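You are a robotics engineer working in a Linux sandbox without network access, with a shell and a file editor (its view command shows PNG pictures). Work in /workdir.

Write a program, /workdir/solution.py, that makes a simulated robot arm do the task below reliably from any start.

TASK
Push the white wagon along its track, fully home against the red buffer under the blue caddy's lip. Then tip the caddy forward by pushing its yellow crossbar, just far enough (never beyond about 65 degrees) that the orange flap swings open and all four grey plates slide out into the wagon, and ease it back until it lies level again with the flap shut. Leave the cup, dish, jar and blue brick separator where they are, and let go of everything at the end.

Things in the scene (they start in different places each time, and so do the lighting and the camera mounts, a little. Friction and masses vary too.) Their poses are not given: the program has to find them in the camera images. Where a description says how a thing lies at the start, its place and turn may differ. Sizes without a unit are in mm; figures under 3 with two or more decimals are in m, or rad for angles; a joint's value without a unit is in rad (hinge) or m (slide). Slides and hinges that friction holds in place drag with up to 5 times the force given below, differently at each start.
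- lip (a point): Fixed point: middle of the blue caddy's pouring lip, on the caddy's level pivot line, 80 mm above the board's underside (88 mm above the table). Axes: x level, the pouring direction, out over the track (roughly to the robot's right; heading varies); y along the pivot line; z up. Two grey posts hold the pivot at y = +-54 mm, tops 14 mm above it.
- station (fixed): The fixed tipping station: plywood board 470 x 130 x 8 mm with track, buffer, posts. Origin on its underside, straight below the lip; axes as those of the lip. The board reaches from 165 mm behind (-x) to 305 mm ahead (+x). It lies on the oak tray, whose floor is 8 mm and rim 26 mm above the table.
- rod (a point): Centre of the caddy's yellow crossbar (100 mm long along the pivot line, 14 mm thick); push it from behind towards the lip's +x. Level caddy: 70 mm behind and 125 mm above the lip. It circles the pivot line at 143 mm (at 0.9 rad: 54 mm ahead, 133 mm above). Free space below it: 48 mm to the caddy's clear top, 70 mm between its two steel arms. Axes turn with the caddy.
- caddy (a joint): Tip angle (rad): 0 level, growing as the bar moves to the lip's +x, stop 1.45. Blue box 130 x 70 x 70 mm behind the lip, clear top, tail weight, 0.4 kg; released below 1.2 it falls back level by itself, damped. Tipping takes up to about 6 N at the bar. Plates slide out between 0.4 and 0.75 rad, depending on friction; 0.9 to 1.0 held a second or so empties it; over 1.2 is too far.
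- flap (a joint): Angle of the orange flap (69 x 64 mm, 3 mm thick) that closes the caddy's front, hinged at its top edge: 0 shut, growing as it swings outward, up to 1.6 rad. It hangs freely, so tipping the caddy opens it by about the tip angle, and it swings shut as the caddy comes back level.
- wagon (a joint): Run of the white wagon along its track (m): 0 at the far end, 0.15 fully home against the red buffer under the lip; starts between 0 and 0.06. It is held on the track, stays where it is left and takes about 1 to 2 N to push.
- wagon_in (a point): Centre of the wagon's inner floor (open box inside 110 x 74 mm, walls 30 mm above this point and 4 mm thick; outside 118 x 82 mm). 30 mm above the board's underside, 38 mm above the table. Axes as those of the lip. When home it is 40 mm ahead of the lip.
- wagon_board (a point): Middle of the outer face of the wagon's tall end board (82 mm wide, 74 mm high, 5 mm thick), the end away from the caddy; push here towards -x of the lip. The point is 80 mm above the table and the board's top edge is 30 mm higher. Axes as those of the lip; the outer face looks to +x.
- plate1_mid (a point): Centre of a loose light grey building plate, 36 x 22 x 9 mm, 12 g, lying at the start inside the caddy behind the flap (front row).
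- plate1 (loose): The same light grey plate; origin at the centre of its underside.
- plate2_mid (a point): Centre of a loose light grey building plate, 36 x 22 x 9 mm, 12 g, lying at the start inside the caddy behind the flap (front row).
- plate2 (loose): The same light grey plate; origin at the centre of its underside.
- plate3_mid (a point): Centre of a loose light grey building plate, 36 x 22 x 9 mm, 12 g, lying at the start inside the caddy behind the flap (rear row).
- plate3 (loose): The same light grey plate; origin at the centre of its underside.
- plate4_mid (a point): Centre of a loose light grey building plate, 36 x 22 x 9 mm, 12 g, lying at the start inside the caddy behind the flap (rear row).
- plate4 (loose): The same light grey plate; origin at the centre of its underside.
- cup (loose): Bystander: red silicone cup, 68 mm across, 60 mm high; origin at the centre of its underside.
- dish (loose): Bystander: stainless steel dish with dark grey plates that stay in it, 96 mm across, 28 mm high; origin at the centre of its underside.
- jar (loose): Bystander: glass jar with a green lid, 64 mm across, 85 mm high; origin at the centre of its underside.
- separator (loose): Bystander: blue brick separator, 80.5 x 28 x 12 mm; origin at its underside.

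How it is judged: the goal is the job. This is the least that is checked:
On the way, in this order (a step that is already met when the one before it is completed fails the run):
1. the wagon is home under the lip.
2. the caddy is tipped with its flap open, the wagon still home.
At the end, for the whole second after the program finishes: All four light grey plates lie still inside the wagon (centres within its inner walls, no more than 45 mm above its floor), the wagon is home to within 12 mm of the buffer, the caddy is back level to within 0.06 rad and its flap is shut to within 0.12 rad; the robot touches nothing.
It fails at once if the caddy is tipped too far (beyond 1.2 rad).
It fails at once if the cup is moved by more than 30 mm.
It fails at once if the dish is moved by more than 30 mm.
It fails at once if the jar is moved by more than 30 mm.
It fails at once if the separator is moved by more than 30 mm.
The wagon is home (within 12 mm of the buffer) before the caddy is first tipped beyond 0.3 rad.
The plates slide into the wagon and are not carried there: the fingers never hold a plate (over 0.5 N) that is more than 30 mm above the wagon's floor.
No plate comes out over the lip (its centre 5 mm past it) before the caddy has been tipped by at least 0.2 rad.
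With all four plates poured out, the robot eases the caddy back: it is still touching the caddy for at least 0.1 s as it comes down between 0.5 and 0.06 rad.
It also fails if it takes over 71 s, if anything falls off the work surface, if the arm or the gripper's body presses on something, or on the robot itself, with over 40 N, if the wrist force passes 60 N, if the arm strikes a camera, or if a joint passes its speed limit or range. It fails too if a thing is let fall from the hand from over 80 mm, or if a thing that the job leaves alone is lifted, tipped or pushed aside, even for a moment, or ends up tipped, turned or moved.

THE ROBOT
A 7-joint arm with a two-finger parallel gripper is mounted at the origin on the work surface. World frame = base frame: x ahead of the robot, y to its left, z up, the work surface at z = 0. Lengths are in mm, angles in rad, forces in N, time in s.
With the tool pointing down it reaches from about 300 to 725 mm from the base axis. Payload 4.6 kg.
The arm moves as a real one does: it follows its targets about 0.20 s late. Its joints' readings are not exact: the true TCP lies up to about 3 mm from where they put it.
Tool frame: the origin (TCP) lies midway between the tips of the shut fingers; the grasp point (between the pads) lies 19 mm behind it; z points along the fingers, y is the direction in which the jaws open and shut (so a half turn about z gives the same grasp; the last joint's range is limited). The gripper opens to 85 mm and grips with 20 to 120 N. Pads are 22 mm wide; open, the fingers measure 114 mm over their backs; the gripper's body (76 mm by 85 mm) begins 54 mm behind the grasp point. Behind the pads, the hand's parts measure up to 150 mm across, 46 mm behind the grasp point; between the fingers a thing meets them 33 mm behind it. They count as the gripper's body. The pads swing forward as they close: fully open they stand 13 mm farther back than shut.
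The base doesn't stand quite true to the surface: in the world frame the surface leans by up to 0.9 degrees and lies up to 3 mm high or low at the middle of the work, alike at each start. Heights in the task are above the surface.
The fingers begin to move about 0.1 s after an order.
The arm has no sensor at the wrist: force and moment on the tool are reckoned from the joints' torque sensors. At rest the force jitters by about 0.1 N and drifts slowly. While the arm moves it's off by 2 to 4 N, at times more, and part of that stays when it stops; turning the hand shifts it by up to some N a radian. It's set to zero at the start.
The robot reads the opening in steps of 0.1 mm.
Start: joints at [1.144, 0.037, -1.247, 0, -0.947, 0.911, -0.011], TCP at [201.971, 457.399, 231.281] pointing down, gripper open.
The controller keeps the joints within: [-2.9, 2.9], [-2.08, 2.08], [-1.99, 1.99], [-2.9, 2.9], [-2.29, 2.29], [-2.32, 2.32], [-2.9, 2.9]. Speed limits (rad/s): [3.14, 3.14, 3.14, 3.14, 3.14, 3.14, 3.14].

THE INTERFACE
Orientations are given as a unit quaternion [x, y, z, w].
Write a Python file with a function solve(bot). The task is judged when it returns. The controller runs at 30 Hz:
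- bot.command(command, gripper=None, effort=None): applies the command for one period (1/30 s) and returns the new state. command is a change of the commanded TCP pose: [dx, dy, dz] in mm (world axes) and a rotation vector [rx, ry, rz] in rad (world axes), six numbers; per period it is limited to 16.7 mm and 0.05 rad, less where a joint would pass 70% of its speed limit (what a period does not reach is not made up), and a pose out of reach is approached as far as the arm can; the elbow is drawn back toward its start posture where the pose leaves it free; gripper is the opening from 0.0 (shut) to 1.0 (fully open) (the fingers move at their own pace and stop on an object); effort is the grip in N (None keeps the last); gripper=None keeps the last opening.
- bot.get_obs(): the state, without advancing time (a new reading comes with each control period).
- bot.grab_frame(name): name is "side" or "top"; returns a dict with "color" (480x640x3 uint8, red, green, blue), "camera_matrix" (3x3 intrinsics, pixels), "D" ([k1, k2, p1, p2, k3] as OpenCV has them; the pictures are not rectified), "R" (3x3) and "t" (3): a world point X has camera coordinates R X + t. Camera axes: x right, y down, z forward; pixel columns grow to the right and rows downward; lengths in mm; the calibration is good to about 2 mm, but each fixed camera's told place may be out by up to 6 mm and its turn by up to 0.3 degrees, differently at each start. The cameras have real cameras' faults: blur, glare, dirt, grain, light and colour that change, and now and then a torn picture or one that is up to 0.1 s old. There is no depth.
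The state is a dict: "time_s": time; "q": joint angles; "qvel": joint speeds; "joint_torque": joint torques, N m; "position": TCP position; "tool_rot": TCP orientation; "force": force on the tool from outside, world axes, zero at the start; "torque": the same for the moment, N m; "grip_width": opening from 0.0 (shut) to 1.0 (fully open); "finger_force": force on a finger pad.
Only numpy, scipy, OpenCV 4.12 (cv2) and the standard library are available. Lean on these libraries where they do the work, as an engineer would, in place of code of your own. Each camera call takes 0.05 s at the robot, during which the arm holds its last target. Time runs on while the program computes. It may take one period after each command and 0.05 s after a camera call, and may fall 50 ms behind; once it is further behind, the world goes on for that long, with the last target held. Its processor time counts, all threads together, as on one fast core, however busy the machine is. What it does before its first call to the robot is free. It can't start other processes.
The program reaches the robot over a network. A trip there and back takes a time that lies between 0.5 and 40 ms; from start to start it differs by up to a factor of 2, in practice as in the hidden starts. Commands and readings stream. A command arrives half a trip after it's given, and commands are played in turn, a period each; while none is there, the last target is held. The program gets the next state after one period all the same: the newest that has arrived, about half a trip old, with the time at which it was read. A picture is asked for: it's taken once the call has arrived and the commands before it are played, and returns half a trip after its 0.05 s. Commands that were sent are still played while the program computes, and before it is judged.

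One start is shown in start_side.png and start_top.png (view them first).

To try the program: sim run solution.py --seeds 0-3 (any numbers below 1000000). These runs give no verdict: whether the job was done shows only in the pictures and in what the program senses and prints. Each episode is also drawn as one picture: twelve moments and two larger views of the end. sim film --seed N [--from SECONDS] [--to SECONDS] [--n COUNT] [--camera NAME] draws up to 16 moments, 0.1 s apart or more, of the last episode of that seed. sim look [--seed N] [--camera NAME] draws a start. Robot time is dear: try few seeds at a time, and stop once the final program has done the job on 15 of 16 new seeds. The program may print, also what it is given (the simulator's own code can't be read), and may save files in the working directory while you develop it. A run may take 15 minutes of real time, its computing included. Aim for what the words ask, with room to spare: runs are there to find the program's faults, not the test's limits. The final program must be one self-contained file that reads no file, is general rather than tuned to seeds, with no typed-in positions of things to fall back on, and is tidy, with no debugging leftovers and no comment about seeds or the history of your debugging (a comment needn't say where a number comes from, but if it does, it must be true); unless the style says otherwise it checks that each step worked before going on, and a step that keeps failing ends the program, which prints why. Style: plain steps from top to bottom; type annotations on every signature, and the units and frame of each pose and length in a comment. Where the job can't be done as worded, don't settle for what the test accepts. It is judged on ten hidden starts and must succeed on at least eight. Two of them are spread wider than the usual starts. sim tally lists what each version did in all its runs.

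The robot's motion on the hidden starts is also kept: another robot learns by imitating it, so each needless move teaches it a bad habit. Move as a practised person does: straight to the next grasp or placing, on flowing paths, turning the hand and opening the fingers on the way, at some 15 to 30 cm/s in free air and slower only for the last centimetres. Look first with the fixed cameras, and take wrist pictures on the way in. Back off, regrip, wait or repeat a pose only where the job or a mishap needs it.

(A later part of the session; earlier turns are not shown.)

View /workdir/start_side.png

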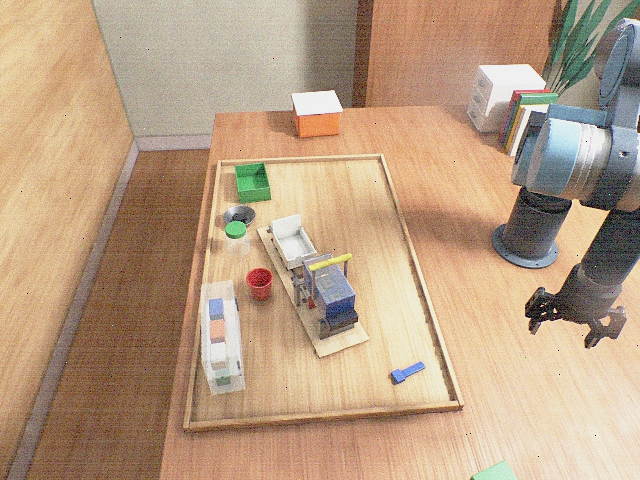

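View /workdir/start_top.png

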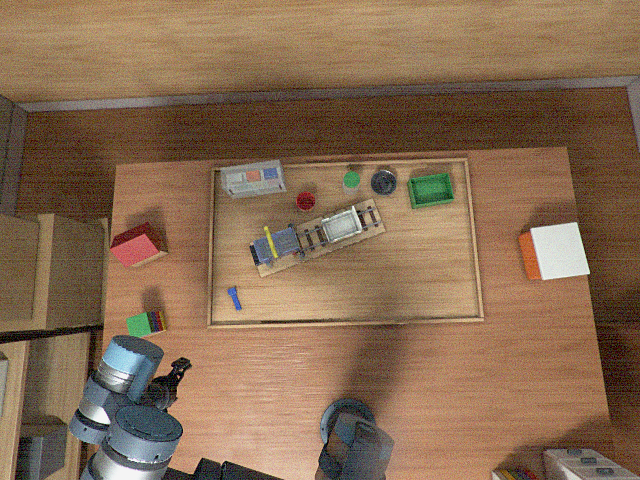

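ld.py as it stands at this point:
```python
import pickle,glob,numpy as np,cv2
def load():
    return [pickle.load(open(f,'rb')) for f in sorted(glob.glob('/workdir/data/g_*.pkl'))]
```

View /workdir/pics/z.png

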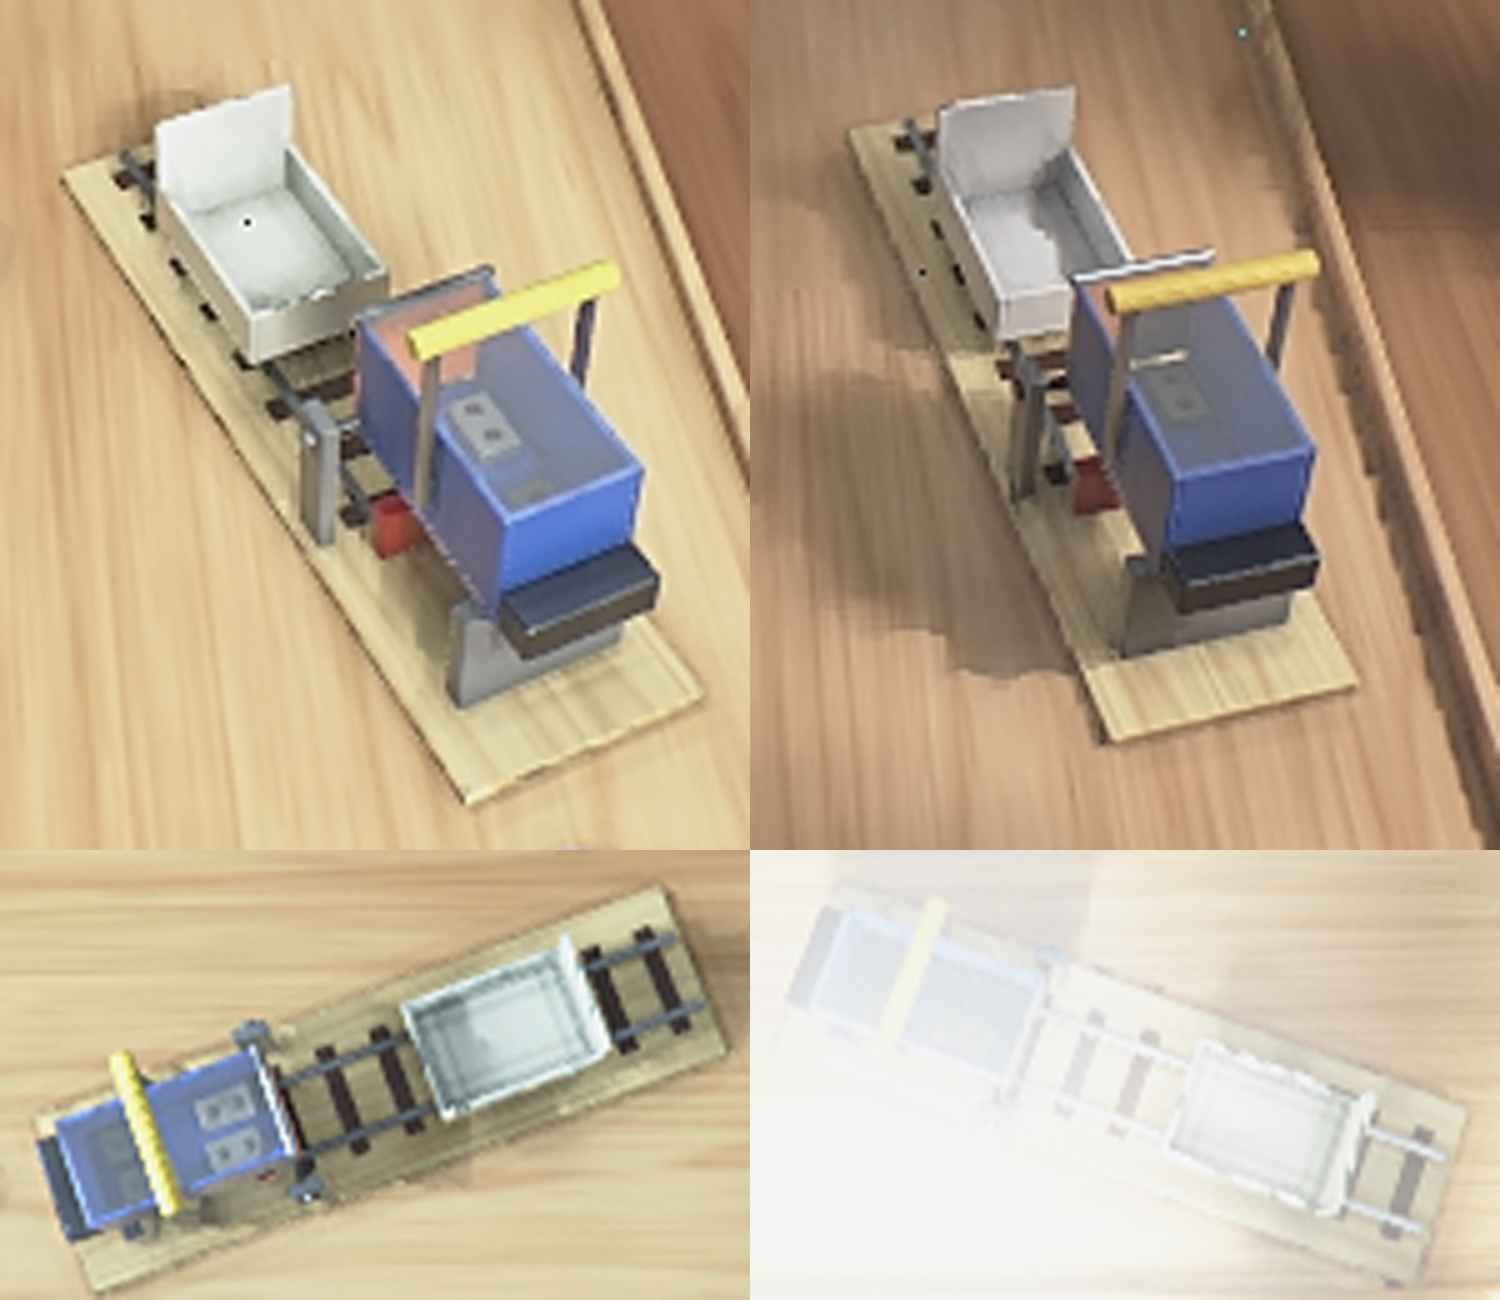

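```bash
cd /workdir; cat > per.py <<'E'
import numpy as np, cv2
from scipy import ndimage, optimize
def project(f,P):
    c=P.reshape(-1,3)@np.asarray(f['R']).T+f['t']
    x,y=c[:,0]/c[:,2],c[:,1]/c[:,2]; k1,k2,p1,p2,k3=f['D']; r=x*x+y*y
    g=1+r*(k1+r*(k2+r*k3)); K=f['camera_matrix']
    u=x*g+2*p1*x*y+p2*(r+2*x*x); v=y*g+p1*(r+2*y*y)+2*p2*x*y
    return np.stack([K[0,0]*u+K[0,2],K[1,1]*v+K[1,2]],-1).reshape(P.shape[:-1]+(2,))
def view(fs):
    f=dict(fs[0]); f['color']=np.median([g['color'] for g in fs[:3]],0).astype(np.uint8); return f
CELL=4.
XS=np.arange(200,900,CELL); YS=np.arange(-500,500,CELL)
def plan(f,img,z):
    X,Y=np.meshgrid(XS,YS,indexing='ij')
    uv=project(f,np.stack([X,Y,np.full_like(X,z)],-1)).astype(np.float32)
    return cv2.remap(img,uv,None,cv2.INTER_LINEAR,borderMode=cv2.BORDER_REPLICATE)
def norm(a,s,floor):
    a=a-cv2.blur(a,(s,s))
    return a/np.sqrt(cv2.blur(a*a,(s,s))+floor**2)
def kernel(yaw,cx,hx,hy,m):
    g=np.arange(-30,31)*CELL; X,Y=np.meshgrid(g,g,indexing='ij')
    u=X*np.cos(yaw)+Y*np.sin(yaw)-cx; v=-X*np.sin(yaw)+Y*np.cos(yaw)
    i=(abs(u)<=hx)&(abs(v)<=hy); o=(abs(u)<=hx+m)&(abs(v)<=hy+m)&~i
    return (i/i.sum()-o/o.sum()).astype(np.float32)
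def coarse(V):
    Yl=0;Bl=0
    for f in V:
        c=f['color'].astype(np.float32); r,g,b=c[...,0],c[...,1],c[...,2]
        s=(r+g+b)/3+20
        ye=(g-b-0.7*np.abs(r-g))/s; bl=(b-r)/s
        Yl=Yl+norm(plan(f,ye,213),41,0.02); Bl=Bl+norm(plan(f,bl,158),61,0.02)
    best=[]
    for yaw in np.radians(np.arange(-150,-29,5)):
        a=cv2.filter2D(Yl,-1,kernel(yaw,0,7,50,14)); b=cv2.filter2D(Bl,-1,kernel(yaw,5,65,35,20))
        sc=np.sqrt(np.maximum(a,0)*np.maximum(b,0))
        i,j=np.unravel_index(sc.argmax(),sc.shape); sc2=sc.copy(); sc2[max(i-20,0):i+20,max(j-20,0):j+20]=0
        best.append((sc[i,j],XS[i]+70*np.cos(yaw),YS[j]+70*np.sin(yaw),yaw,sc2.max()))
    return max(best)
E
python3 - <<'E'
from ld import *; from per import *
import time
D=load(); out=[];res=[]
for i,(o,fr) in enumerate(D):
    V=[view(fr[n]) for n in('side','top')]
    t=time.process_time(); b=coarse(V); print(i,np.round(b,2),round(time.process_time()-t,2)); res.append(b)
    _,x,y,yaw,_=b
    u,v=np.meshgrid(np.arange(-200,340,.75),np.arange(90,-90,-.75))
    P=np.stack([x+u*np.cos(yaw)-v*np.sin(yaw),y+u*np.sin(yaw)+v*np.cos(yaw),0*u+20],-1)
    out.append(cv2.remap(V[1]['color'],project(V[1],P).astype(np.float32),None,cv2.INTER_CUBIC)[...,::-1])
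cv2.imwrite('pics/z.png',np.vstack([np.hstack(out[i:i+2]) for i in range(0,12,2)]))
E
```

View /workdir/pics/z.png

```text
0 [  2.86 596.06 -41.78  -1.92   1.12] 0.11
1 [  2.01 511.94 170.22  -1.22   1.09] 0.26
2 [  2.72 625.88 116.39  -1.83   1.13] 0.27
3 [  3.03 452.   110.    -1.57   1.25] 0.26
4 [  3.12 524.06 146.22  -1.92   1.22] 0.26
5 [  2.56 643.84  95.06  -1.75   1.14] 0.28
6 [  3.22 613.9  154.27  -1.66   1.35] 0.23
7 [  2.43 498.12 104.39  -1.31   1.48] 0.24
8 [  3.16 523.84  99.06  -1.75   1.14] 0.26
9 [  2.77 546.12 204.39  -1.31   1.23] 0.28
10 [  2.35 516.06  66.22  -1.92   1.  ] 0.3
11 [  2.52 513.88 224.39  -1.83   1.06] 0.26
12 [  2.76 645.88   8.39  -1.83   1.05] 0.26
13 [  2.35 539.84  79.06  -1.75   1.15] 0.24
14 [  1.94 630.12 120.39  -1.31   1.45] 0.29
15 [  2.67 568.06  90.22  -1.92   1.15] 0.25
```

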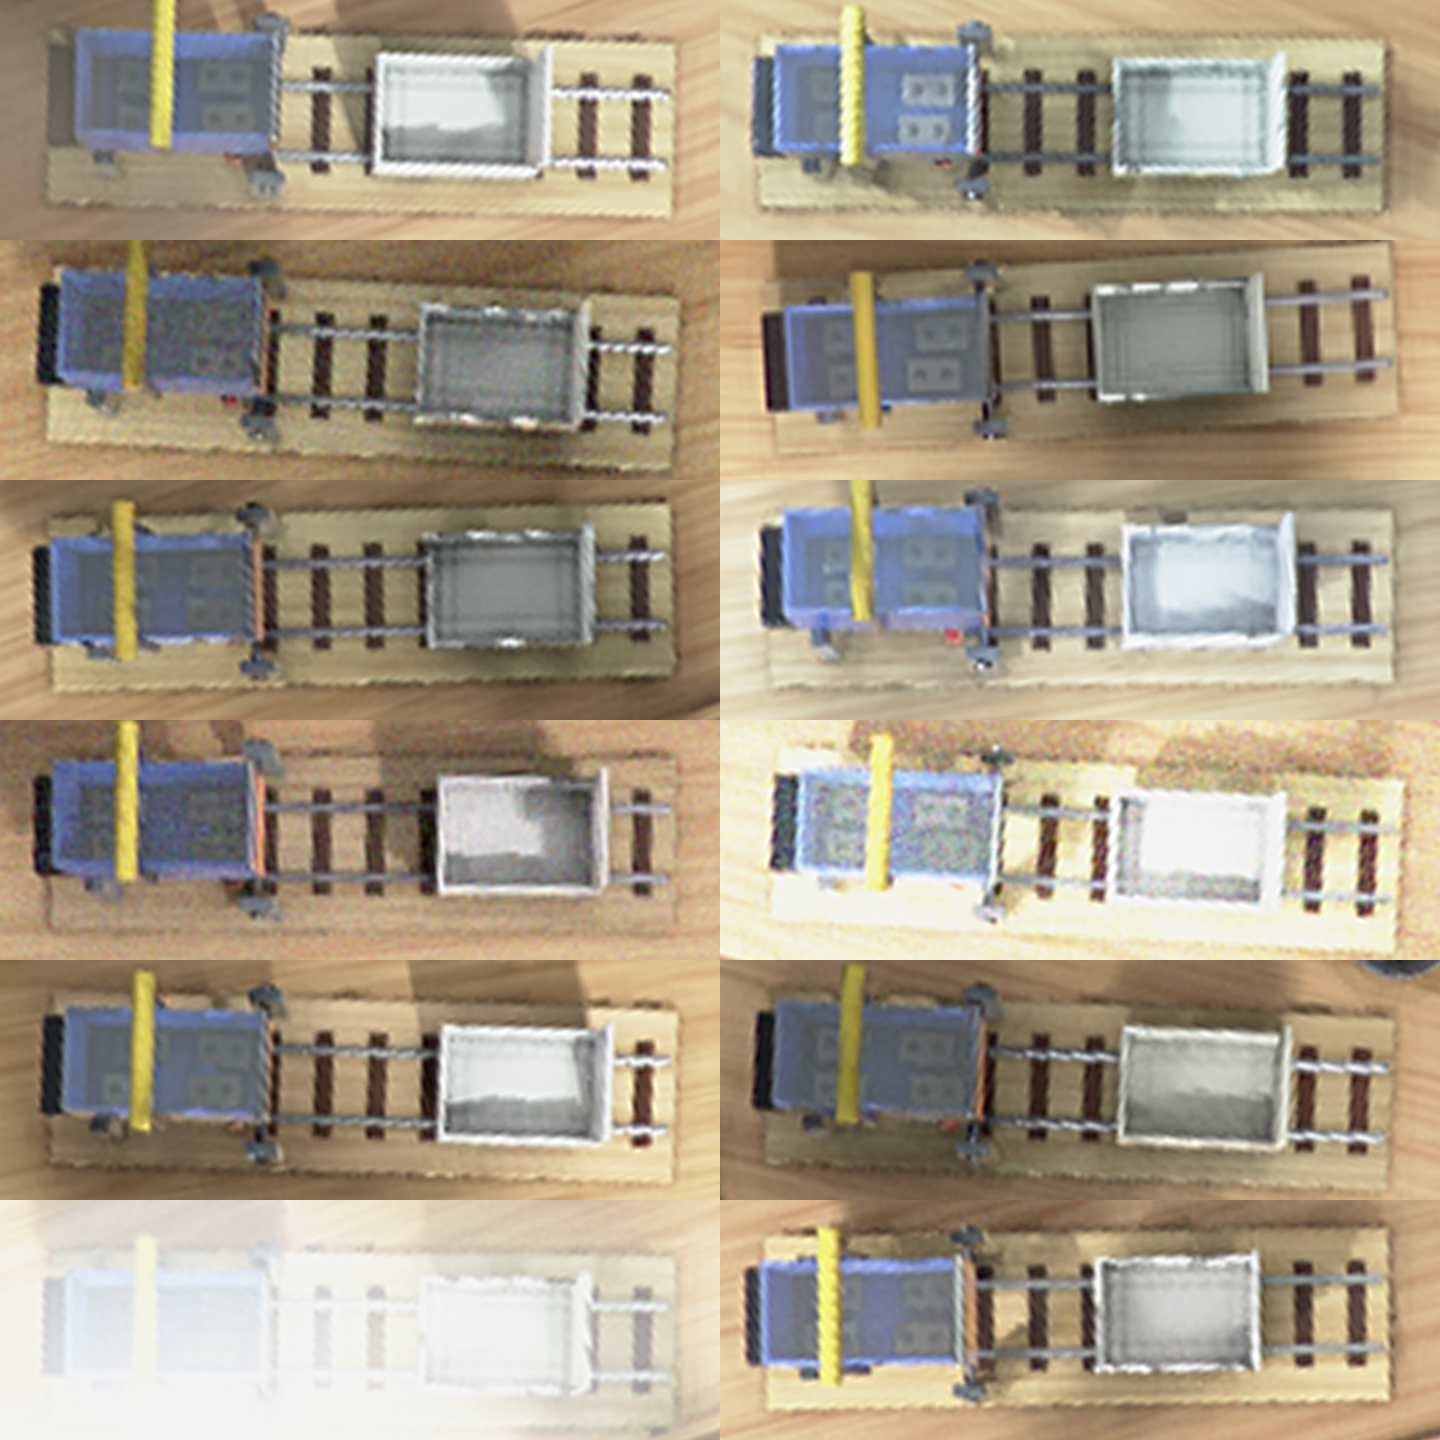

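```bash
cd /workdir; cat >> per.py <<'E'

import itertools
FIXED=[((-165,-65,-80),(305,65,-72)),((-130,-37,-2),(0,37,70)),((-75.5,-50,119.5),(-64.5,50,130.5))]+[((x-6.5,-39,-72),(x+6.5,39,-69)) for x in range(40,281,40)]
WAGON=[((-19,-41,-54),(99,41,-20)),((95,-41,-20),(100,41,22))]
def box_edges(boxes):
    P=[];T=[]
    for lo,hi in boxes:
        for a in range(3):
            n=int((hi[a]-lo[a])/6)
            if n<3: continue
            b,c=(a+1)%3,(a+2)%3
            for vb,vc in itertools.product((lo[b],hi[b]),(lo[c],hi[c])):
                p=np.zeros((n,3)); p[:,a]=lo[a]+(np.arange(n)+.5)/n*(hi[a]-lo[a]); p[:,b]=vb;p[:,c]=vc
                P.append(p);T.append(np.tile(np.eye(3)[a],(n,1)))
    return np.vstack(P),np.vstack(T)
def Rz(a): return np.array([[np.cos(a),-np.sin(a),0],[np.sin(a),np.cos(a),0],[0,0,1]])
def visible(P,eye,boxes):
    ok=np.ones(len(P),bool); d=eye-P
    for lo,hi in boxes:
        a=(np.array(lo)+.3-P)/d; b=(np.array(hi)-.3-P)/d
        t0=np.minimum(a,b).max(1); t1=np.maximum(a,b).min(1)
        ok&=~(t1>np.maximum(t0,0))
    return ok
def tensor(f,s):
    lab=cv2.cvtColor(f['color'].astype(np.float32)/255,cv2.COLOR_RGB2Lab)*np.float32([1,2,2])
    lab=cv2.GaussianBlur(lab,(0,0),s)
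    gx=cv2.Sobel(lab,-1,1,0); gy=cv2.Sobel(lab,-1,0,1)
    J=np.dstack([(gx*gx).sum(2),(gx*gy).sum(2),(gy*gy).sum(2)])
    e=J[...,0]+J[...,2]
    return J/(e+cv2.blur(e,(31,31))+1)[...,None]
def model(f,p):
    gap=p[4]; sh=np.array([gap,0,0])
    boxes=FIXED+[(np.add(lo,sh),np.add(hi,sh)) for lo,hi in WAGON]
    R=Rz(p[3]); eye=(-np.array(f['R']).T@f['t']-p[:3])@R
    Pf,Tf=EF; Pw,Tw=EW
    P=np.vstack([Pf,Pw+sh]);T=np.vstack([Tf,Tw]); w=np.r_[np.zeros(len(Pf)),np.ones(len(Pw))]
    ok=visible(P,eye,boxes); P,T,w=P[ok],T[ok],w[ok]
    t=project(f,(P+T)@R.T+p[:3])-project(f,P@R.T+p[:3]); L=np.linalg.norm(t,axis=1); t/=L[:,None]
    Q=np.stack([t[:,1]**2-t[:,0]**2,-4*t[:,0]*t[:,1],t[:,0]**2-t[:,1]**2],1)*(L/L.max())[:,None]
    return P-w[:,None]*sh,w,Q
EF=box_edges(FIXED);EW=box_edges(WAGON)
def pix(f,m,p,d):
    P,w,Q=m; P=P.copy(); P[:,0]+=w*p[4]
    return project(f,P@Rz(p[3]).T+p[:3])+d
def sc(f,J,m,p,d,sel=None):
    uv=pix(f,m,p,d).astype(np.float32)
    s=(cv2.remap(J,uv[None],None,cv2.INTER_LINEAR)[0]*m[2]).sum(1)
    return s.sum() if sel is None else s[m[1]>0].mean()
def fine(V,c):
    _,x,y,yaw,_=c
    p=np.array([x,y,88,yaw,120.]); d=np.zeros((2,2))
    Js=[tensor(f,1.2) for f in V]; M=[model(f,p) for f in V]
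    rod=p[:3]+Rz(yaw)@[-70,0,0]
    cand=[np.r_[rod+Rz(a)@[70,0,0],a,g] for a in yaw+np.radians(np.arange(-8,8.1,1)) for g in np.arange(80,161,4)]
    p=max(cand,key=lambda q:sum(sc(f,J,m,q,0) for f,J,m in zip(V,Js,M)))
    S=np.array([1,1,1,1/200,1,.35,.35,.35,.35])
    z=np.r_[p,0,0,0,0]
    for s in (1.2,.7):
        Js=[tensor(f,s) for f in V]; M=[model(f,z[:5]) for f in V]; z0=z.copy()
        def cost(u):
            q=z0+u*S
            return -sum(sc(f,J,m,q[:5],dd) for f,J,m,dd in zip(V,Js,M,q[5:].reshape(2,2)))+((q[2]-88)/3)**2+(q[5:]**2).sum()/1.7**2
        r=optimize.minimize(cost,np.zeros(9),method='BFGS',options=dict(eps=.4,maxiter=25))
        z=z0+r.x*S
    return z,M,[round(float(sc(f,J,m,z[:5],dd)/len(m[0])),2) for f,J,m,dd in zip(V,Js,M,z[5:].reshape(2,2))],r.nfev
E
cat > t1.py <<'E'
from ld import *; from per import *
import time
np.set_printoptions(suppress=True,linewidth=200)
D=load(); out=[];res=[]
for i,(o,fr) in enumerate(D):
    V=[view(fr[n]) for n in('side','top')]
    b=coarse(V);t=time.process_time(); z,M,q,n=fine(V,b); print(i,np.round(z,2),q,n,round(time.process_time()-t,2))
    row=[]
    for k,f in enumerate(V):
        uv=pix(f,M[k],z[:5],z[5+2*k:7+2*k]); c=((uv.min(0)+uv.max(0))/2).astype(int); r=(65,80) if k==0 else (80,40)
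        im=cv2.resize(f['color'][c[1]-r[1]:c[1]+r[1],c[0]-r[0]:c[0]+r[0],::-1],None,fx=3,fy=3,interpolation=cv2.INTER_CUBIC)
        for u in (uv-c+r+.5)*3-.5: cv2.circle(im,tuple(np.round(u).astype(int)),1,(255,0,255),-1)
        row.append(cv2.copyMakeBorder(im,0,0,0,480-im.shape[1],0))
    out.append(np.vstack(row))
cv2.imwrite('pics/z.png',np.vstack([np.hstack([out[i] for i in r]) for r in((0,1,2,3),(6,7,10,14))]))
E
python3 t1.py
```

View /workdir/pics/z.png

```text
0 [591.91 -43.02  86.73  -1.94  96.49   0.73   0.19  -0.18  -1.26] [0.32, 0.36] 471 0.54
1 [507.92 165.52  85.52  -1.23 118.85  -1.63  -0.98  -2.75   0.11] [0.32, 0.35] 411 0.42
2 [620.85 114.15  84.78  -1.88 128.91  -1.51   1.19  -0.19  -0.77] [0.33, 0.32] 552 0.43
3 [453.19 107.97  87.04  -1.51  97.59  -0.42   0.07   0.05  -1.09] [0.33, 0.32] 441 0.41
4 [523.19 143.24  85.44  -1.89 137.01  -2.11   0.26  -0.86  -0.4 ] [0.33, 0.37] 390 0.43
5 [645.22  92.68  86.57  -1.74 119.97  -0.88  -0.11  -0.63  -0.32] [0.35, 0.34] 489 0.41
6 [612.28 152.05  85.87  -1.66 145.73  -0.67   0.21  -0.51   0.37] [0.33, 0.31] 592 0.49
7 [489.67  98.29  83.29  -1.36 104.71  -0.64   0.82  -0.09  -2.22] [0.32, 0.35] 512 0.43
8 [520.51  94.48  86.51  -1.78 144.31  -1.16   0.72  -0.95  -0.41] [0.37, 0.33] 419 0.38
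9 [537.48 197.14  85.92  -1.35 119.85   0.38  -0.79  -2.17  -1.46] [0.33, 0.28] 477 0.42
10 [506.02  61.08  83.77  -1.93 129.48  -2.5   -0.11  -2.51   0.81] [0.3, 0.29] 541 0.42
11 [512.33 222.14  87.13  -1.82 107.6   -1.15  -0.23  -1.33  -0.76] [0.34, 0.38] 661 0.45
12 [644.18   5.35  84.59  -1.84 115.54  -0.43   1.15  -0.42  -0.74] [0.3, 0.31] 302 0.37
13 [536.78  76.91  88.06  -1.75 105.     0.88  -0.47  -1.31  -1.43] [0.36, 0.24] 421 0.37
14 [631.13 116.01  87.82  -1.29 133.07  -2.02  -0.88  -1.47  -0.54] [0.31, 0.29] 372 0.4
15 [566.68  89.32  86.16  -1.92 128.47  -0.08   0.17  -0.71  -0.89] [0.3, 0.27] 422 0.39
```

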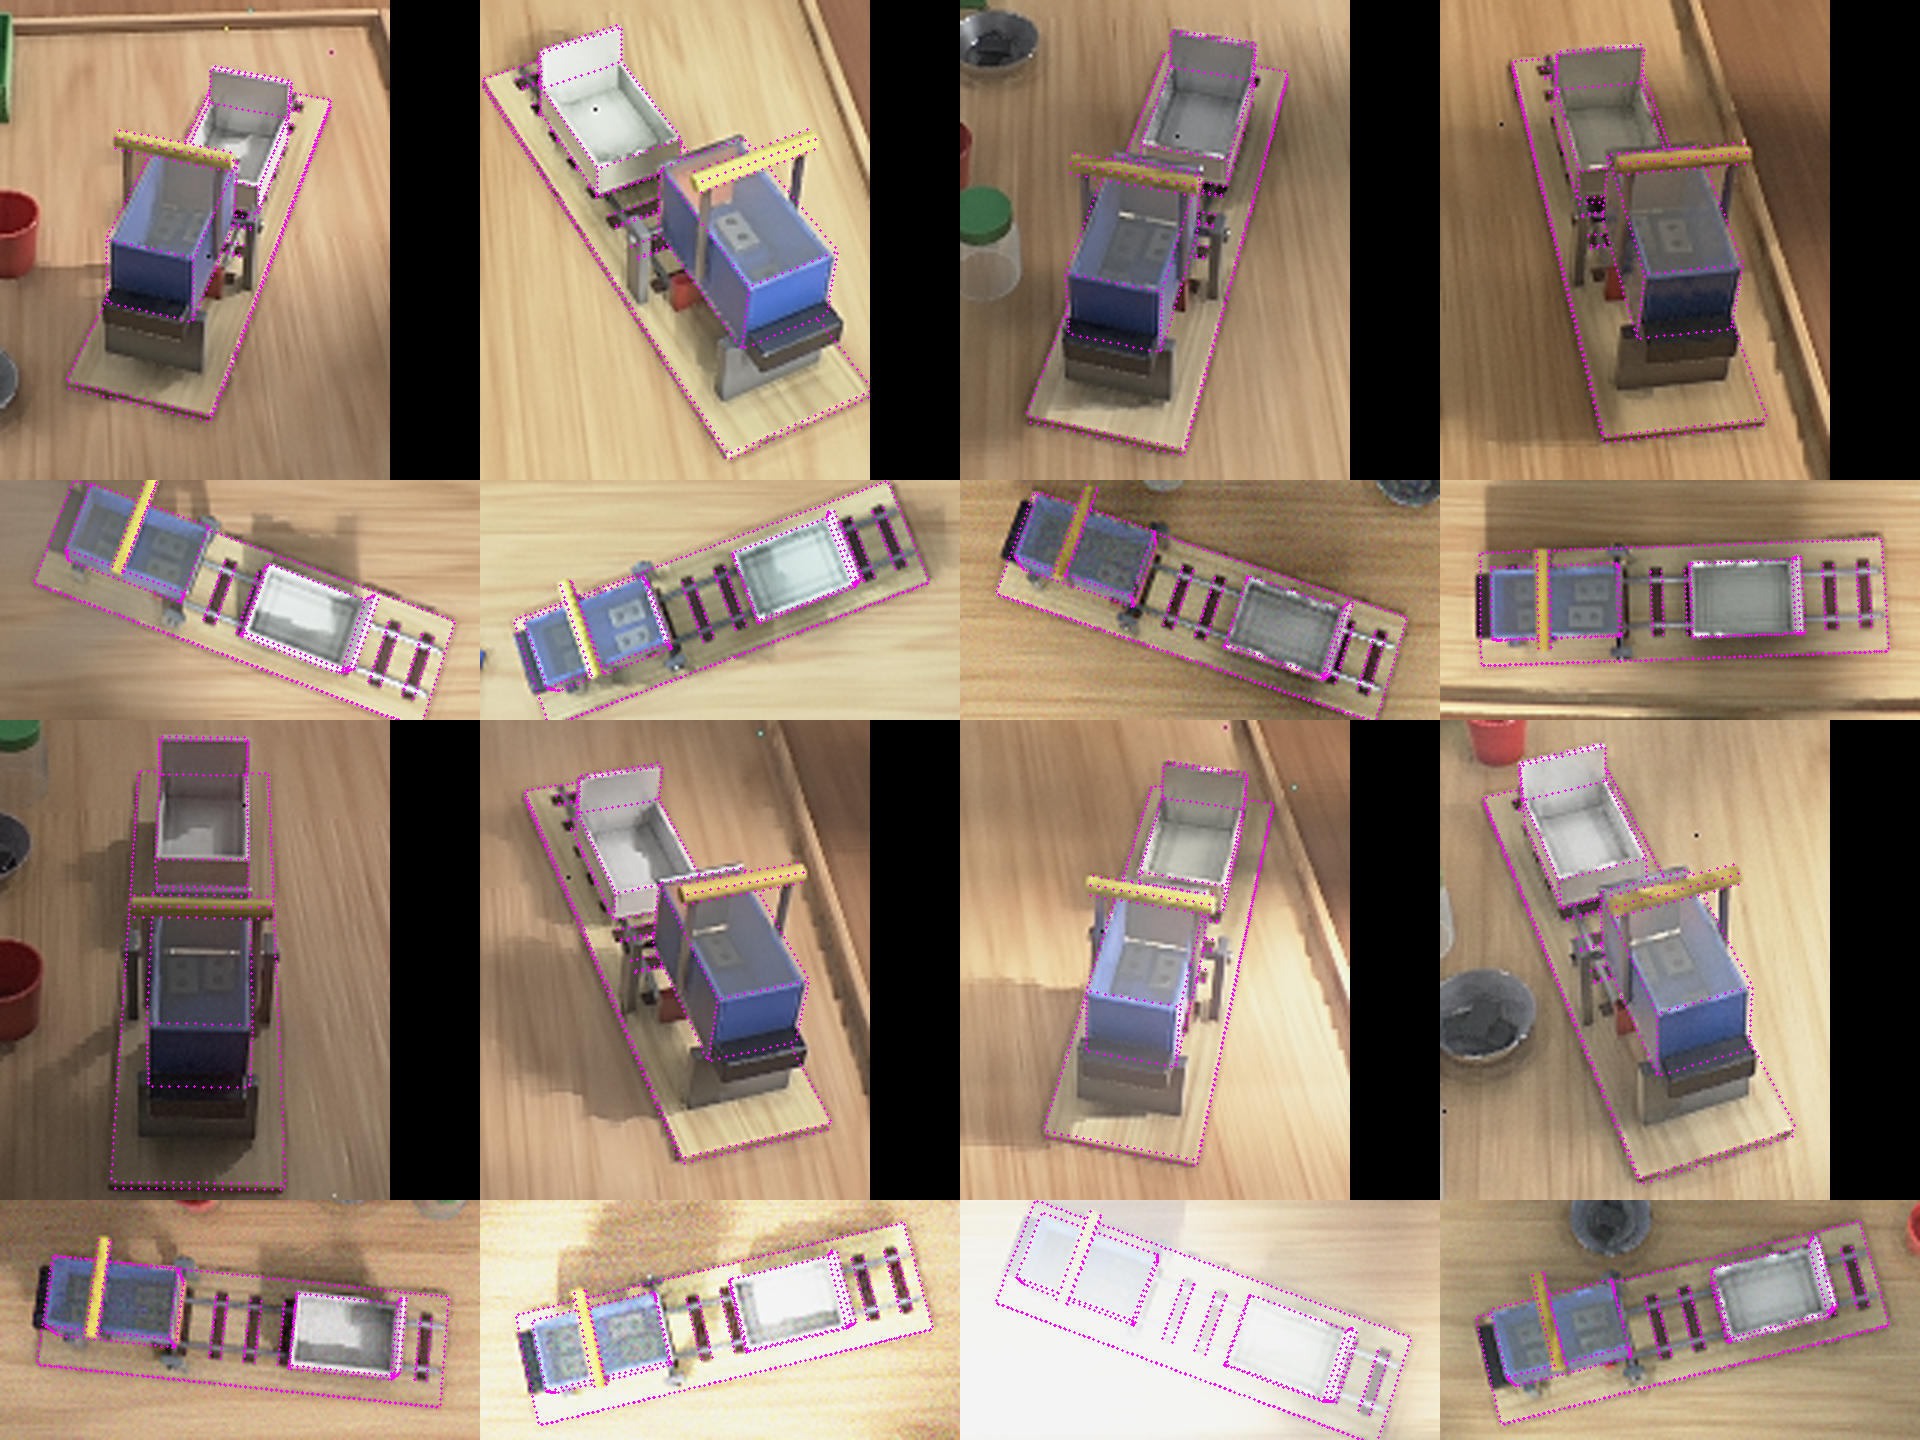

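```bash
cd /workdir; cat > solution.py <<'E'
"""Push the wagon home, tip the caddy to pour the plates into it, and ease the caddy back.

Lengths are in mm, angles in rad, forces in N, times in s.
World frame: the robot's base. Lip frame: origin at the middle of the caddy's lip,
x along the track away from the caddy, y along the pivot line, z up.
"""
import itertools
from dataclasses import dataclass, replace
from typing import Any, Iterator

import cv2
import numpy as np
from scipy import optimize
from scipy.spatial.transform import Rotation

Array = np.ndarray
Box = tuple[Any, Any]  # lowest and highest corner, mm, lip frame

PERIOD = 1 / 30  # s

# The station (mm, lip frame unless noted).
LIP_HEIGHT = 88.0  # above the table
ROD = np.array([-70.0, 0.0, 125.0])  # crossbar's centre, caddy level
ROD_RADIUS = 7.0
CADDY_TOP = 70.0  # z
BOARD_HOME = 100.0  # x of the outer face of the wagon's end board, wagon home
BOARD_PUSH, BOARD_TOP = -8.0, 22.0  # z of the end board's push point and top edge
FIXED_BOXES: list[Box] = [
    ((-165, -65, -80), (305, 65, -72)),  # plywood board
    ((-130, -37, -2), (0, 37, 70)),  # level caddy
    ((-75.5, -50, 119.5), (-64.5, 50, 130.5)),  # crossbar
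    *(((x - 6.5, -39, -72), (x + 6.5, 39, -69)) for x in range(40, 281, 40)),  # sleepers
]
WAGON_BOXES: list[Box] = [  # wagon home
    ((-19, -41, -54), (99, 41, -20)),  # body
    ((95, -41, -20), (100, 41, 22)),  # end board
]

# The hand and its motion.
FINGER_HALF = 11.0  # mm from the TCP to the side of the fingers that pushes
ROD_OVERLAP = 22.0  # mm that the fingertips reach below the crossbar's centre
CLEARANCE = 20.0  # mm kept from a thing before touching it
TRAVEL, PUSH, TIP, TOUCH, CREEP = 270.0, 120.0, 80.0, 50.0, 15.0  # mm/s
ACCELERATION = 600.0  # mm/s^2
POUR_ANGLE = 0.96  # rad
POUR_TIME = 1.3  # s


class StepFailed(Exception):
    """A step did not work; the message says why."""


# ---------------------------------------------------------------- seeing

@dataclass
class View:
    """One fixed camera's picture and calibration."""
    image: Array  # RGB, 0 to 1
    matrix: Array  # intrinsics, pixels
    distortion: Array
    rotation: Array  # world to camera
    translation: Array  # mm, camera frame

    def project(self, points: Array) -> Array:
        """Pixels (..., 2) of points (..., 3; mm, world frame)."""
        seen = points @ self.rotation.T + self.translation
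        x, y = seen[..., 0] / seen[..., 2], seen[..., 1] / seen[..., 2]
        k1, k2, p1, p2, k3 = self.distortion
        r2 = x * x + y * y
        radial = 1 + r2 * (k1 + r2 * (k2 + r2 * k3))
        bent = np.stack([x * radial + 2 * p1 * x * y + p2 * (r2 + 2 * x * x),
                         y * radial + 2 * p2 * x * y + p1 * (r2 + 2 * y * y)], axis=-1)
        return bent * np.diag(self.matrix)[:2] + self.matrix[:2, 2]


@dataclass
class Station:
    """Where the station and its wagon are."""
    lip: Array  # mm, world frame
    heading: float  # rad, of the lip's x axis about world z
    gap: float  # mm that the wagon still has to run

    @property
    def axes(self) -> Array:
        """The lip's axes as columns, world frame."""
        c, s = np.cos(self.heading), np.sin(self.heading)
        return np.array([[c, -s, 0.0], [s, c, 0.0], [0.0, 0.0, 1.0]])

    def to_world(self, points: Any) -> Array:
        """Points (mm) from the lip frame to the world frame."""
        return np.asarray(points) @ self.axes.T + self.lip

    def to_lip(self, points: Array) -> Array:
        """Points (mm) from the world frame to the lip frame."""
        return (points - self.lip) @ self.axes


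def look(bot: Any, camera: str) -> View:
    """The median of three pictures, which drops a torn one and some of the grain."""
    frames = [bot.grab_frame(camera) for _ in range(3)]
    a, b, c = (frame["color"] for frame in frames)
    median = np.maximum(np.minimum(a, b), np.minimum(np.maximum(a, b), c))
    calibration = (np.asarray(frames[0][key], float) for key in ("camera_matrix", "D", "R", "t"))
    return View(median.astype(np.float32) / 255, *calibration)


def sample(image: Array, pixels: Array) -> Array:
    """The image's values at a grid of pixels (rows, columns, 2)."""
    return cv2.remap(image, pixels.astype(np.float32), None, cv2.INTER_LINEAR,
                     borderMode=cv2.BORDER_REPLICATE)


def local_contrast(values: Array, window: int) -> Array:
    """Values in units of their spread nearby, which evens out shade and glare."""
    values = values - cv2.blur(values, (window, window))
    return values / np.sqrt(cv2.blur(values * values, (window, window)) + 0.02 ** 2)


def rectangle_kernel(heading: float, half_size: tuple[float, float], rim: float, cell: float) -> Array:
    """Filter: mean in a turned rectangle less the mean in a rim around it (sizes in mm)."""
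    x, y = np.mgrid[-25:26, -25:26] * cell
    along = np.abs(x * np.cos(heading) + y * np.sin(heading)) - half_size[0]
    across = np.abs(y * np.cos(heading) - x * np.sin(heading)) - half_size[1]
    outside_by = np.maximum(along, across)
    inner, outer = outside_by <= 0, (outside_by > 0) & (outside_by <= rim)
    return (inner / inner.sum() - outer / outer.sum()).astype(np.float32)


def find_caddy(views: list[View]) -> tuple[Array, float]:
    """Rough place (x, y; mm, world frame) and heading of a yellow bar above a blue box."""
    cell = 5.0  # mm
    grid = np.moveaxis(np.mgrid[250:850:cell, -450:450:cell], 0, -1)  # mm, world frame
    yellow, blue = np.zeros((2, *grid.shape[:2]), np.float32)
    for view in views:
        for total, height, window in ((yellow, ROD[2], 33), (blue, CADDY_TOP, 49)):
            plane = np.dstack([grid, np.full(grid.shape[:2], LIP_HEIGHT + height)])
            r, g, b = cv2.split(sample(view.image, view.project(plane)))
            tint = g - b - 0.7 * np.abs(r - g) if total is yellow else b - r
            total += local_contrast(tint / ((r + g + b) / 3 + 0.08), window)
    headings = np.radians(np.arange(-150, -29, 6))  # the track runs roughly to the robot's right
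    scores = np.array([
        cv2.filter2D(yellow, -1, rectangle_kernel(heading, (7, 50), 14, cell)).clip(0)
        * cv2.filter2D(blue, -1, rectangle_kernel(heading, (65, 35), 20, cell)).clip(0)
        for heading in headings])
    turn, row, column = np.unravel_index(scores.argmax(), scores.shape)
    return grid[row, column], headings[turn]


def box_edges(boxes: list[Box]) -> tuple[Array, Array]:
    """Points every 6 mm along the boxes' long edges, and the edges' directions (lip frame)."""
    points, directions = [], []
    for (low, high), axis in itertools.product(boxes, range(3)):
        count = int((high[axis] - low[axis]) / 6)
        if count >= 3:
            values = list(zip(low, high))
            values[axis] = np.linspace(low[axis] + 3, high[axis] - 3, count)
            points += itertools.product(*values)
            directions += [np.eye(3)[axis]] * (4 * count)
    return np.array(points), np.array(directions)


def edge_field(view: View, blur: float) -> Array:
    """Per pixel, the colour gradient's tensor (xx, xy, yy), scaled by the contrast nearby."""
    lab = cv2.cvtColor(view.image, cv2.COLOR_RGB2Lab)
    lab = cv2.GaussianBlur(lab, (0, 0), blur)
    gx, gy = cv2.Sobel(lab, -1, 1, 0), cv2.Sobel(lab, -1, 0, 1)
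    weights = np.float32([[1, 4, 4]])
    xx, xy, yy = (cv2.transform(product, weights) for product in (gx * gx, gx * gy, gy * gy))
    scale = xx + yy + cv2.blur(xx + yy, (31, 31)) + 1
    return cv2.merge([xx / scale, xy / scale, yy / scale])


class Outline:
    """The station's edges that one camera sees, for poses near a given one."""

    def __init__(self, view: View, near: Station, blur: float) -> None:
        self.view, self.field = view, edge_field(view, blur)
        (fixed, fixed_dirs), (wagon, wagon_dirs) = box_edges(FIXED_BOXES), box_edges(WAGON_BOXES)
        points, directions = np.vstack([fixed, wagon]), np.vstack([fixed_dirs, wagon_dirs])
        slide = np.outer(np.arange(len(points)) >= len(fixed), [1.0, 0.0, 0.0])
        placed = points + near.gap * slide
        rays = near.to_lip(-view.rotation.T @ view.translation) - placed
        seen = np.ones(len(points), bool)
        for low, high in [*FIXED_BOXES, *np.add(WAGON_BOXES, [near.gap, 0, 0])]:
            a, b = (np.add(low, 0.3) - placed) / rays, (np.subtract(high, 0.3) - placed) / rays
            seen &= np.maximum(a, b).min(axis=1) <= np.minimum(a, b).max(axis=1).clip(0)
        self.points, self.slide = points[seen], slide[seen]  # mm, lip frame
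        u, v = (view.project(near.to_world(placed + directions))
                - view.project(near.to_world(placed)))[seen].T
        length = np.hypot(u, v)
        # Dotted with the field: the gradient's energy across an edge less that along it.
        self.weights = np.stack([v * v - u * u, -4 * u * v, u * u - v * v], axis=1)
        self.weights /= (length * length.sum())[:, None]

    def match(self, station: Station, shift: Any = 0.0) -> float:
        """How well the edges, shifted by some pixels, lie on the picture's (0: by chance, at most 1)."""
        pixels = self.view.project(station.to_world(self.points + station.gap * self.slide)) + shift
        return float(np.vdot(sample(self.field, pixels[None])[0], self.weights))


def fit_outlines(outlines: list[Outline], start: Station, shifts: Array) -> tuple[Station, Array]:
    """Best heading, wagon gap and, for each camera, the shift (pixels) of the station's outline."""
    def unpack(step: Array) -> tuple[Station, Array]:
        return (replace(start, heading=start.heading + step[0] / 150, gap=start.gap + 2 * step[1]),
                shifts + step[2:].reshape(-1, 2) / 3)

    def cost(step: Array) -> float:
        station, moved = unpack(step)
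        return -100 * sum(outline.match(station, shift) for outline, shift in zip(outlines, moved))

    return unpack(optimize.minimize(cost, np.zeros(2 + shifts.size), method="BFGS",
                                    options={"eps": 0.3, "maxiter": 12}).x)


def locate_station(views: list[View]) -> tuple[Station, list[float]]:
    """The station's pose, and how well it matches each picture."""
    centre, heading = find_caddy(views)

    def guess(turn: float, gap: float) -> Station:
        lip = centre - (ROD[0] + 2) * np.array([np.cos(heading + turn), np.sin(heading + turn)])
        return Station(np.append(lip, LIP_HEIGHT), heading + turn, gap)

    outlines = [Outline(view, guess(0.0, 120.0), 1.2) for view in views]
    guesses = itertools.starmap(guess, itertools.product(np.linspace(-0.15, 0.15, 13), range(75, 160, 6)))
    station = max(guesses, key=lambda s: sum(outline.match(s) for outline in outlines))
    station, shifts = fit_outlines(outlines, station, np.zeros((len(views), 2)))
    outlines = [Outline(view, station, 0.7) for view in views]
    station, shifts = fit_outlines(outlines, station, shifts)
    matches = [outline.match(station, shift) for outline, shift in zip(outlines, shifts)]

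    # Each camera's calibration is a few pixels out: put the lip where they agree best.
    pixels = [view.project(station.lip) + shift for view, shift in zip(views, shifts)]
    def misfit(lip: Array) -> Array:
        return np.concatenate([*((view.project(lip) - pixel) / 1.5 for view, pixel in zip(views, pixels)),
                               [(lip[2] - LIP_HEIGHT) / 2.5]])
    return replace(station, lip=optimize.least_squares(misfit, station.lip).x), matches


# ---------------------------------------------------------------- moving

def plan_path(start: Array, legs: list[tuple[Array, float, float]], end_speed: float = 0.0) -> Array:
    """One position per period along legs (end point mm, speed mm/s, mm rounded off at the end)."""
    corners = np.array([start, *(leg[0] for leg in legs)])
    points, speeds = [start], [0.0]
    for index, (corner, speed, rounding) in enumerate(legs):
        before, after = corners[index] - corner, corners[min(index + 2, len(legs))] - corner
        entry, leave = (corner + side * min(0.5, rounding / max(np.linalg.norm(side), 1e-6))
                        for side in (before, after))
        t = np.linspace(0, 1, 30)[1:, None]
        points += [*(points[-1] + t * (entry - points[-1])),
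                   *((1 - t) ** 2 * entry + 2 * t * (1 - t) * corner + t ** 2 * leave)]
        speeds += [speed] * (2 * len(t))
    keep = np.append(True, np.linalg.norm(np.diff(points, axis=0), axis=1) > 1e-4)
    points, speeds = np.array(points)[keep], np.array(speeds)[keep]
    steps = np.linalg.norm(np.diff(points, axis=0), axis=1)
    along = np.append(0, np.cumsum(steps))
    tangents = np.diff(points, axis=0) / steps[:, None]
    curvature = np.linalg.norm(np.diff(tangents, axis=0), axis=1) / ((steps[1:] + steps[:-1]) / 2)
    speeds[1:-1] = np.minimum(speeds[1:-1], np.sqrt(1.5 * ACCELERATION / (curvature + 1e-9)))
    speeds[-1] = end_speed
    speeds = np.sqrt((speeds ** 2 + 2 * ACCELERATION * np.abs(along[:, None] - along)).min(axis=1))
    times = np.append(0, np.cumsum(2 * steps / (speeds[1:] + speeds[:-1])))
    ticks = np.linspace(0, times[-1], int(np.ceil(times[-1] / PERIOD)) + 1)[1:]
    return np.stack([np.interp(ticks, times, axis) for axis in points.T], axis=1)


class Arm:
    """Streams TCP targets with the fingers shut, and keeps the newest state."""

    def __init__(self, bot: Any) -> None:
        self.bot, self.state = bot, bot.get_obs()
        self.target = self.position  # mm, world frame
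        self.orientation = Rotation.from_quat(self.state["tool_rot"])  # commanded, world frame

    @property
    def position(self) -> Array:
        """The measured TCP, mm, world frame."""
        return np.array(self.state["position"], float)

    def step(self, target: Array, turn: Any = (0.0, 0.0, 0.0)) -> None:
        """One period towards a target (mm), turning by a rotation vector (both world frame)."""
        self.state = self.bot.command([*(target - self.target), *turn], gripper=0.0, effort=40.0)
        self.target, self.orientation = target, Rotation.from_rotvec(turn) * self.orientation

    def follow(self, path: Array, orientation: Rotation | None = None) -> Iterator[None]:
        """Walk a path (mm, world frame), turning the hand early on; yields after each period."""
        turn = np.zeros(3) if orientation is None else (orientation * self.orientation.inv()).as_rotvec()
        phase = np.linspace(0, 1.7, len(path) + 1).clip(max=1)
        for target, share in zip(path, np.diff(phase ** 2 * (3 - 2 * phase))):
            self.step(target, share * turn)
            yield

    def hold(self, seconds: float) -> None:
        """Keep the present target."""
        for _ in range(round(seconds / PERIOD)):
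            self.step(self.target)


def rod_at(angle: float) -> Array:
    """The crossbar's centre (mm, lip frame) with the caddy tipped by an angle."""
    return Rotation.from_euler("y", angle).apply(ROD)


def behind_rod(angle: float) -> Array:
    """The TCP (mm, lip frame) whose fingers hold the caddy at an angle."""
    return rod_at(angle) - [ROD_RADIUS + FINGER_HALF, 0.0, ROD_OVERLAP]


def solve(bot: Any) -> None:
    st, m = locate_station([look(bot, "side"), look(bot, "top")])
    print(st, m); bot.note('st', st)
    arm = Arm(bot)
    W = st.to_world
    ori = Rotation.from_matrix(st.axes @ np.diag([-1.0, 1, -1]))
    x0 = BOARD_HOME + FINGER_HALF + st.gap; xh = BOARD_HOME + FINGER_HALF
    top = W([x0 + CLEARANCE + 5, 0, 70]); over = arm.target + 0.65 * (top - arm.target); over[2] = LIP_HEIGHT + 175
    path = plan_path(arm.target, [(over, TRAVEL, 150), (top, TRAVEL, 60), (W([x0 + CLEARANCE, 0, BOARD_PUSH]), TRAVEL, 18),
        (W([x0 - 8, 0, BOARD_PUSH]), TOUCH, 0), (W([xh + 14, 0, BOARD_PUSH]), PUSH, 0), (W([xh - 14, 0, BOARD_PUSH]), CREEP, 0)])
    base = []
    for _ in arm.follow(path, ori):
        p = st.to_lip(arm.position); f = arm.state['force'] @ st.axes[:, 0]
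        if p[2] < 5 and p[0] < xh + 40:
            if p[0] > xh + 14: base.append(f)
            elif f > np.median(base) + 8: break
    print('home', p, xh, f, np.median(base))
    st = replace(st, lip=W([p[0] - xh, 0, 0])); W = st.to_world; bot.note('st2', st)
    arm.step(W([xh + 2, 0, BOARD_PUSH]))
    b = behind_rod(0)
    legs = [(W([xh + 12, 0, BOARD_PUSH + 6]), PUSH, 10), (W([xh + 10, 0, 70]), TRAVEL, 40), (W([-20, 0, 165]), TRAVEL, 50), (W([b[0] - CLEARANCE, 0, 165]), TRAVEL, 30),
            (W(b - [CLEARANCE, 0, 0]), PUSH, 18), (W(behind_rod(0.05)), TOUCH, 3)]
    legs += [(W(behind_rod(a)), TIP, 10) for a in np.linspace(0.15, POUR_ANGLE, 8)]
    for _ in arm.follow(plan_path(arm.target, legs)): pass
    arm.hold(POUR_TIME)
    bot.note('hold', [look(bot, "side"), look(bot, "top")])
    legs = [(W(behind_rod(a)), TIP, 10) for a in np.linspace(POUR_ANGLE, 0.15, 8)[1:]]
    legs += [(W(b - [6, 0, 0]), TOUCH, 3), (W(b - [CLEARANCE, 0, 0]), PUSH, 15), (W(b + [-70, 0, 80]), TRAVEL, 0)]
    for _ in arm.follow(plan_path(arm.target, legs)): pass
    arm.hold(0.3)
    bot.note('end', [look(bot, "side"), look(bot, "top")])
E
cat > wrap.txt <<'E'

import pickle as _p, time as _t
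_solve=solve
class _B:
    def __init__(s,b): s.b=b; s.log=[]; s.fr=[]; s.n={}
    def get_obs(s): return s.b.get_obs()
    def grab_frame(s,n):
        f=s.b.grab_frame(n); s.fr.append((n,len(s.log),f)); return f
    def command(s,c,**k):
        o=s.b.command(c,**k); s.log.append((list(c),o)); return o
    def note(s,k,v):
        if hasattr(v,'lip'): s.n[k]=(v.lip,v.heading,v.gap)
def solve(bot):
    b=_B(bot); o=bot.get_obs()
    try: _solve(b)
    finally:
        fn='/workdir/data/r_%d.pkl'%_t.time_ns(); _p.dump((o,b.log,b.fr,b.n),open(fn,'wb')); print(fn)
E
cat > t2.py <<'E'
from ld import *; import solution as S, time
np.set_printoptions(suppress=True,linewidth=200,precision=2)
class B:
    def __init__(s,fr): s.fr={k:list(v) for k,v in fr.items()}
    def grab_frame(s,n): return s.fr[n].pop(0)
cv2.setNumThreads(1)
for i,(o,fr) in enumerate(load()):
    b=B(fr); t=time.process_time(); st,m=S.locate_station([S.look(b,'side'),S.look(b,'top')]); print(i,st.lip,round(st.heading,3),round(st.gap,1),np.array(m),round(time.process_time()-t,2))
E
OMP_NUM_THREADS=1 python3 t2.py
```

```text
0 [592.64 -41.44  88.05] -1.94 96.4 [0.45 0.44] 0.41
1 [510.5  170.01  89.12] -1.23 118.4 [0.42 0.43] 0.35
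2 [624.94 118.2   87.26] -1.88 130.4 [0.47 0.39] 0.35
3 [455.51 108.97  87.97] -1.512 97.8 [0.48 0.41] 0.28
4 [527.95 146.95  87.53] -1.888 138.9 [0.47 0.45] 0.37
5 [647.03  93.88  88.09] -1.737 119.5 [0.5  0.42] 0.3
6 [613.22 154.89  87.67] -1.666 146.4 [0.46 0.38] 0.36
7 [494.24 102.22  87.38] -1.359 104.4 [0.43 0.44] 0.31
8 [523.41  97.81  87.82] -1.777 144.8 [0.51 0.42] 0.31
9 [538.49 200.88  88.97] -1.349 119.3 [0.45 0.35] 0.3
10 [510.52  67.19  88.01] -1.926 130.2 [0.43 0.37] 0.26
11 [515.37 224.77  88.4 ] -1.815 107.8 [0.48 0.48] 0.33
12 [646.28   9.94  87.31] -1.84 115.5 [0.44 0.37] 0.44
13 [537.64  78.87  88.93] -1.752 104.9 [0.49 0.3 ] 0.29
14 [635.21 117.23  88.79] -1.295 134.0 [0.44 0.36] 0.4
15 [568.02  92.    88.06] -1.918 128.1 [0.43 0.34] 0.32
```

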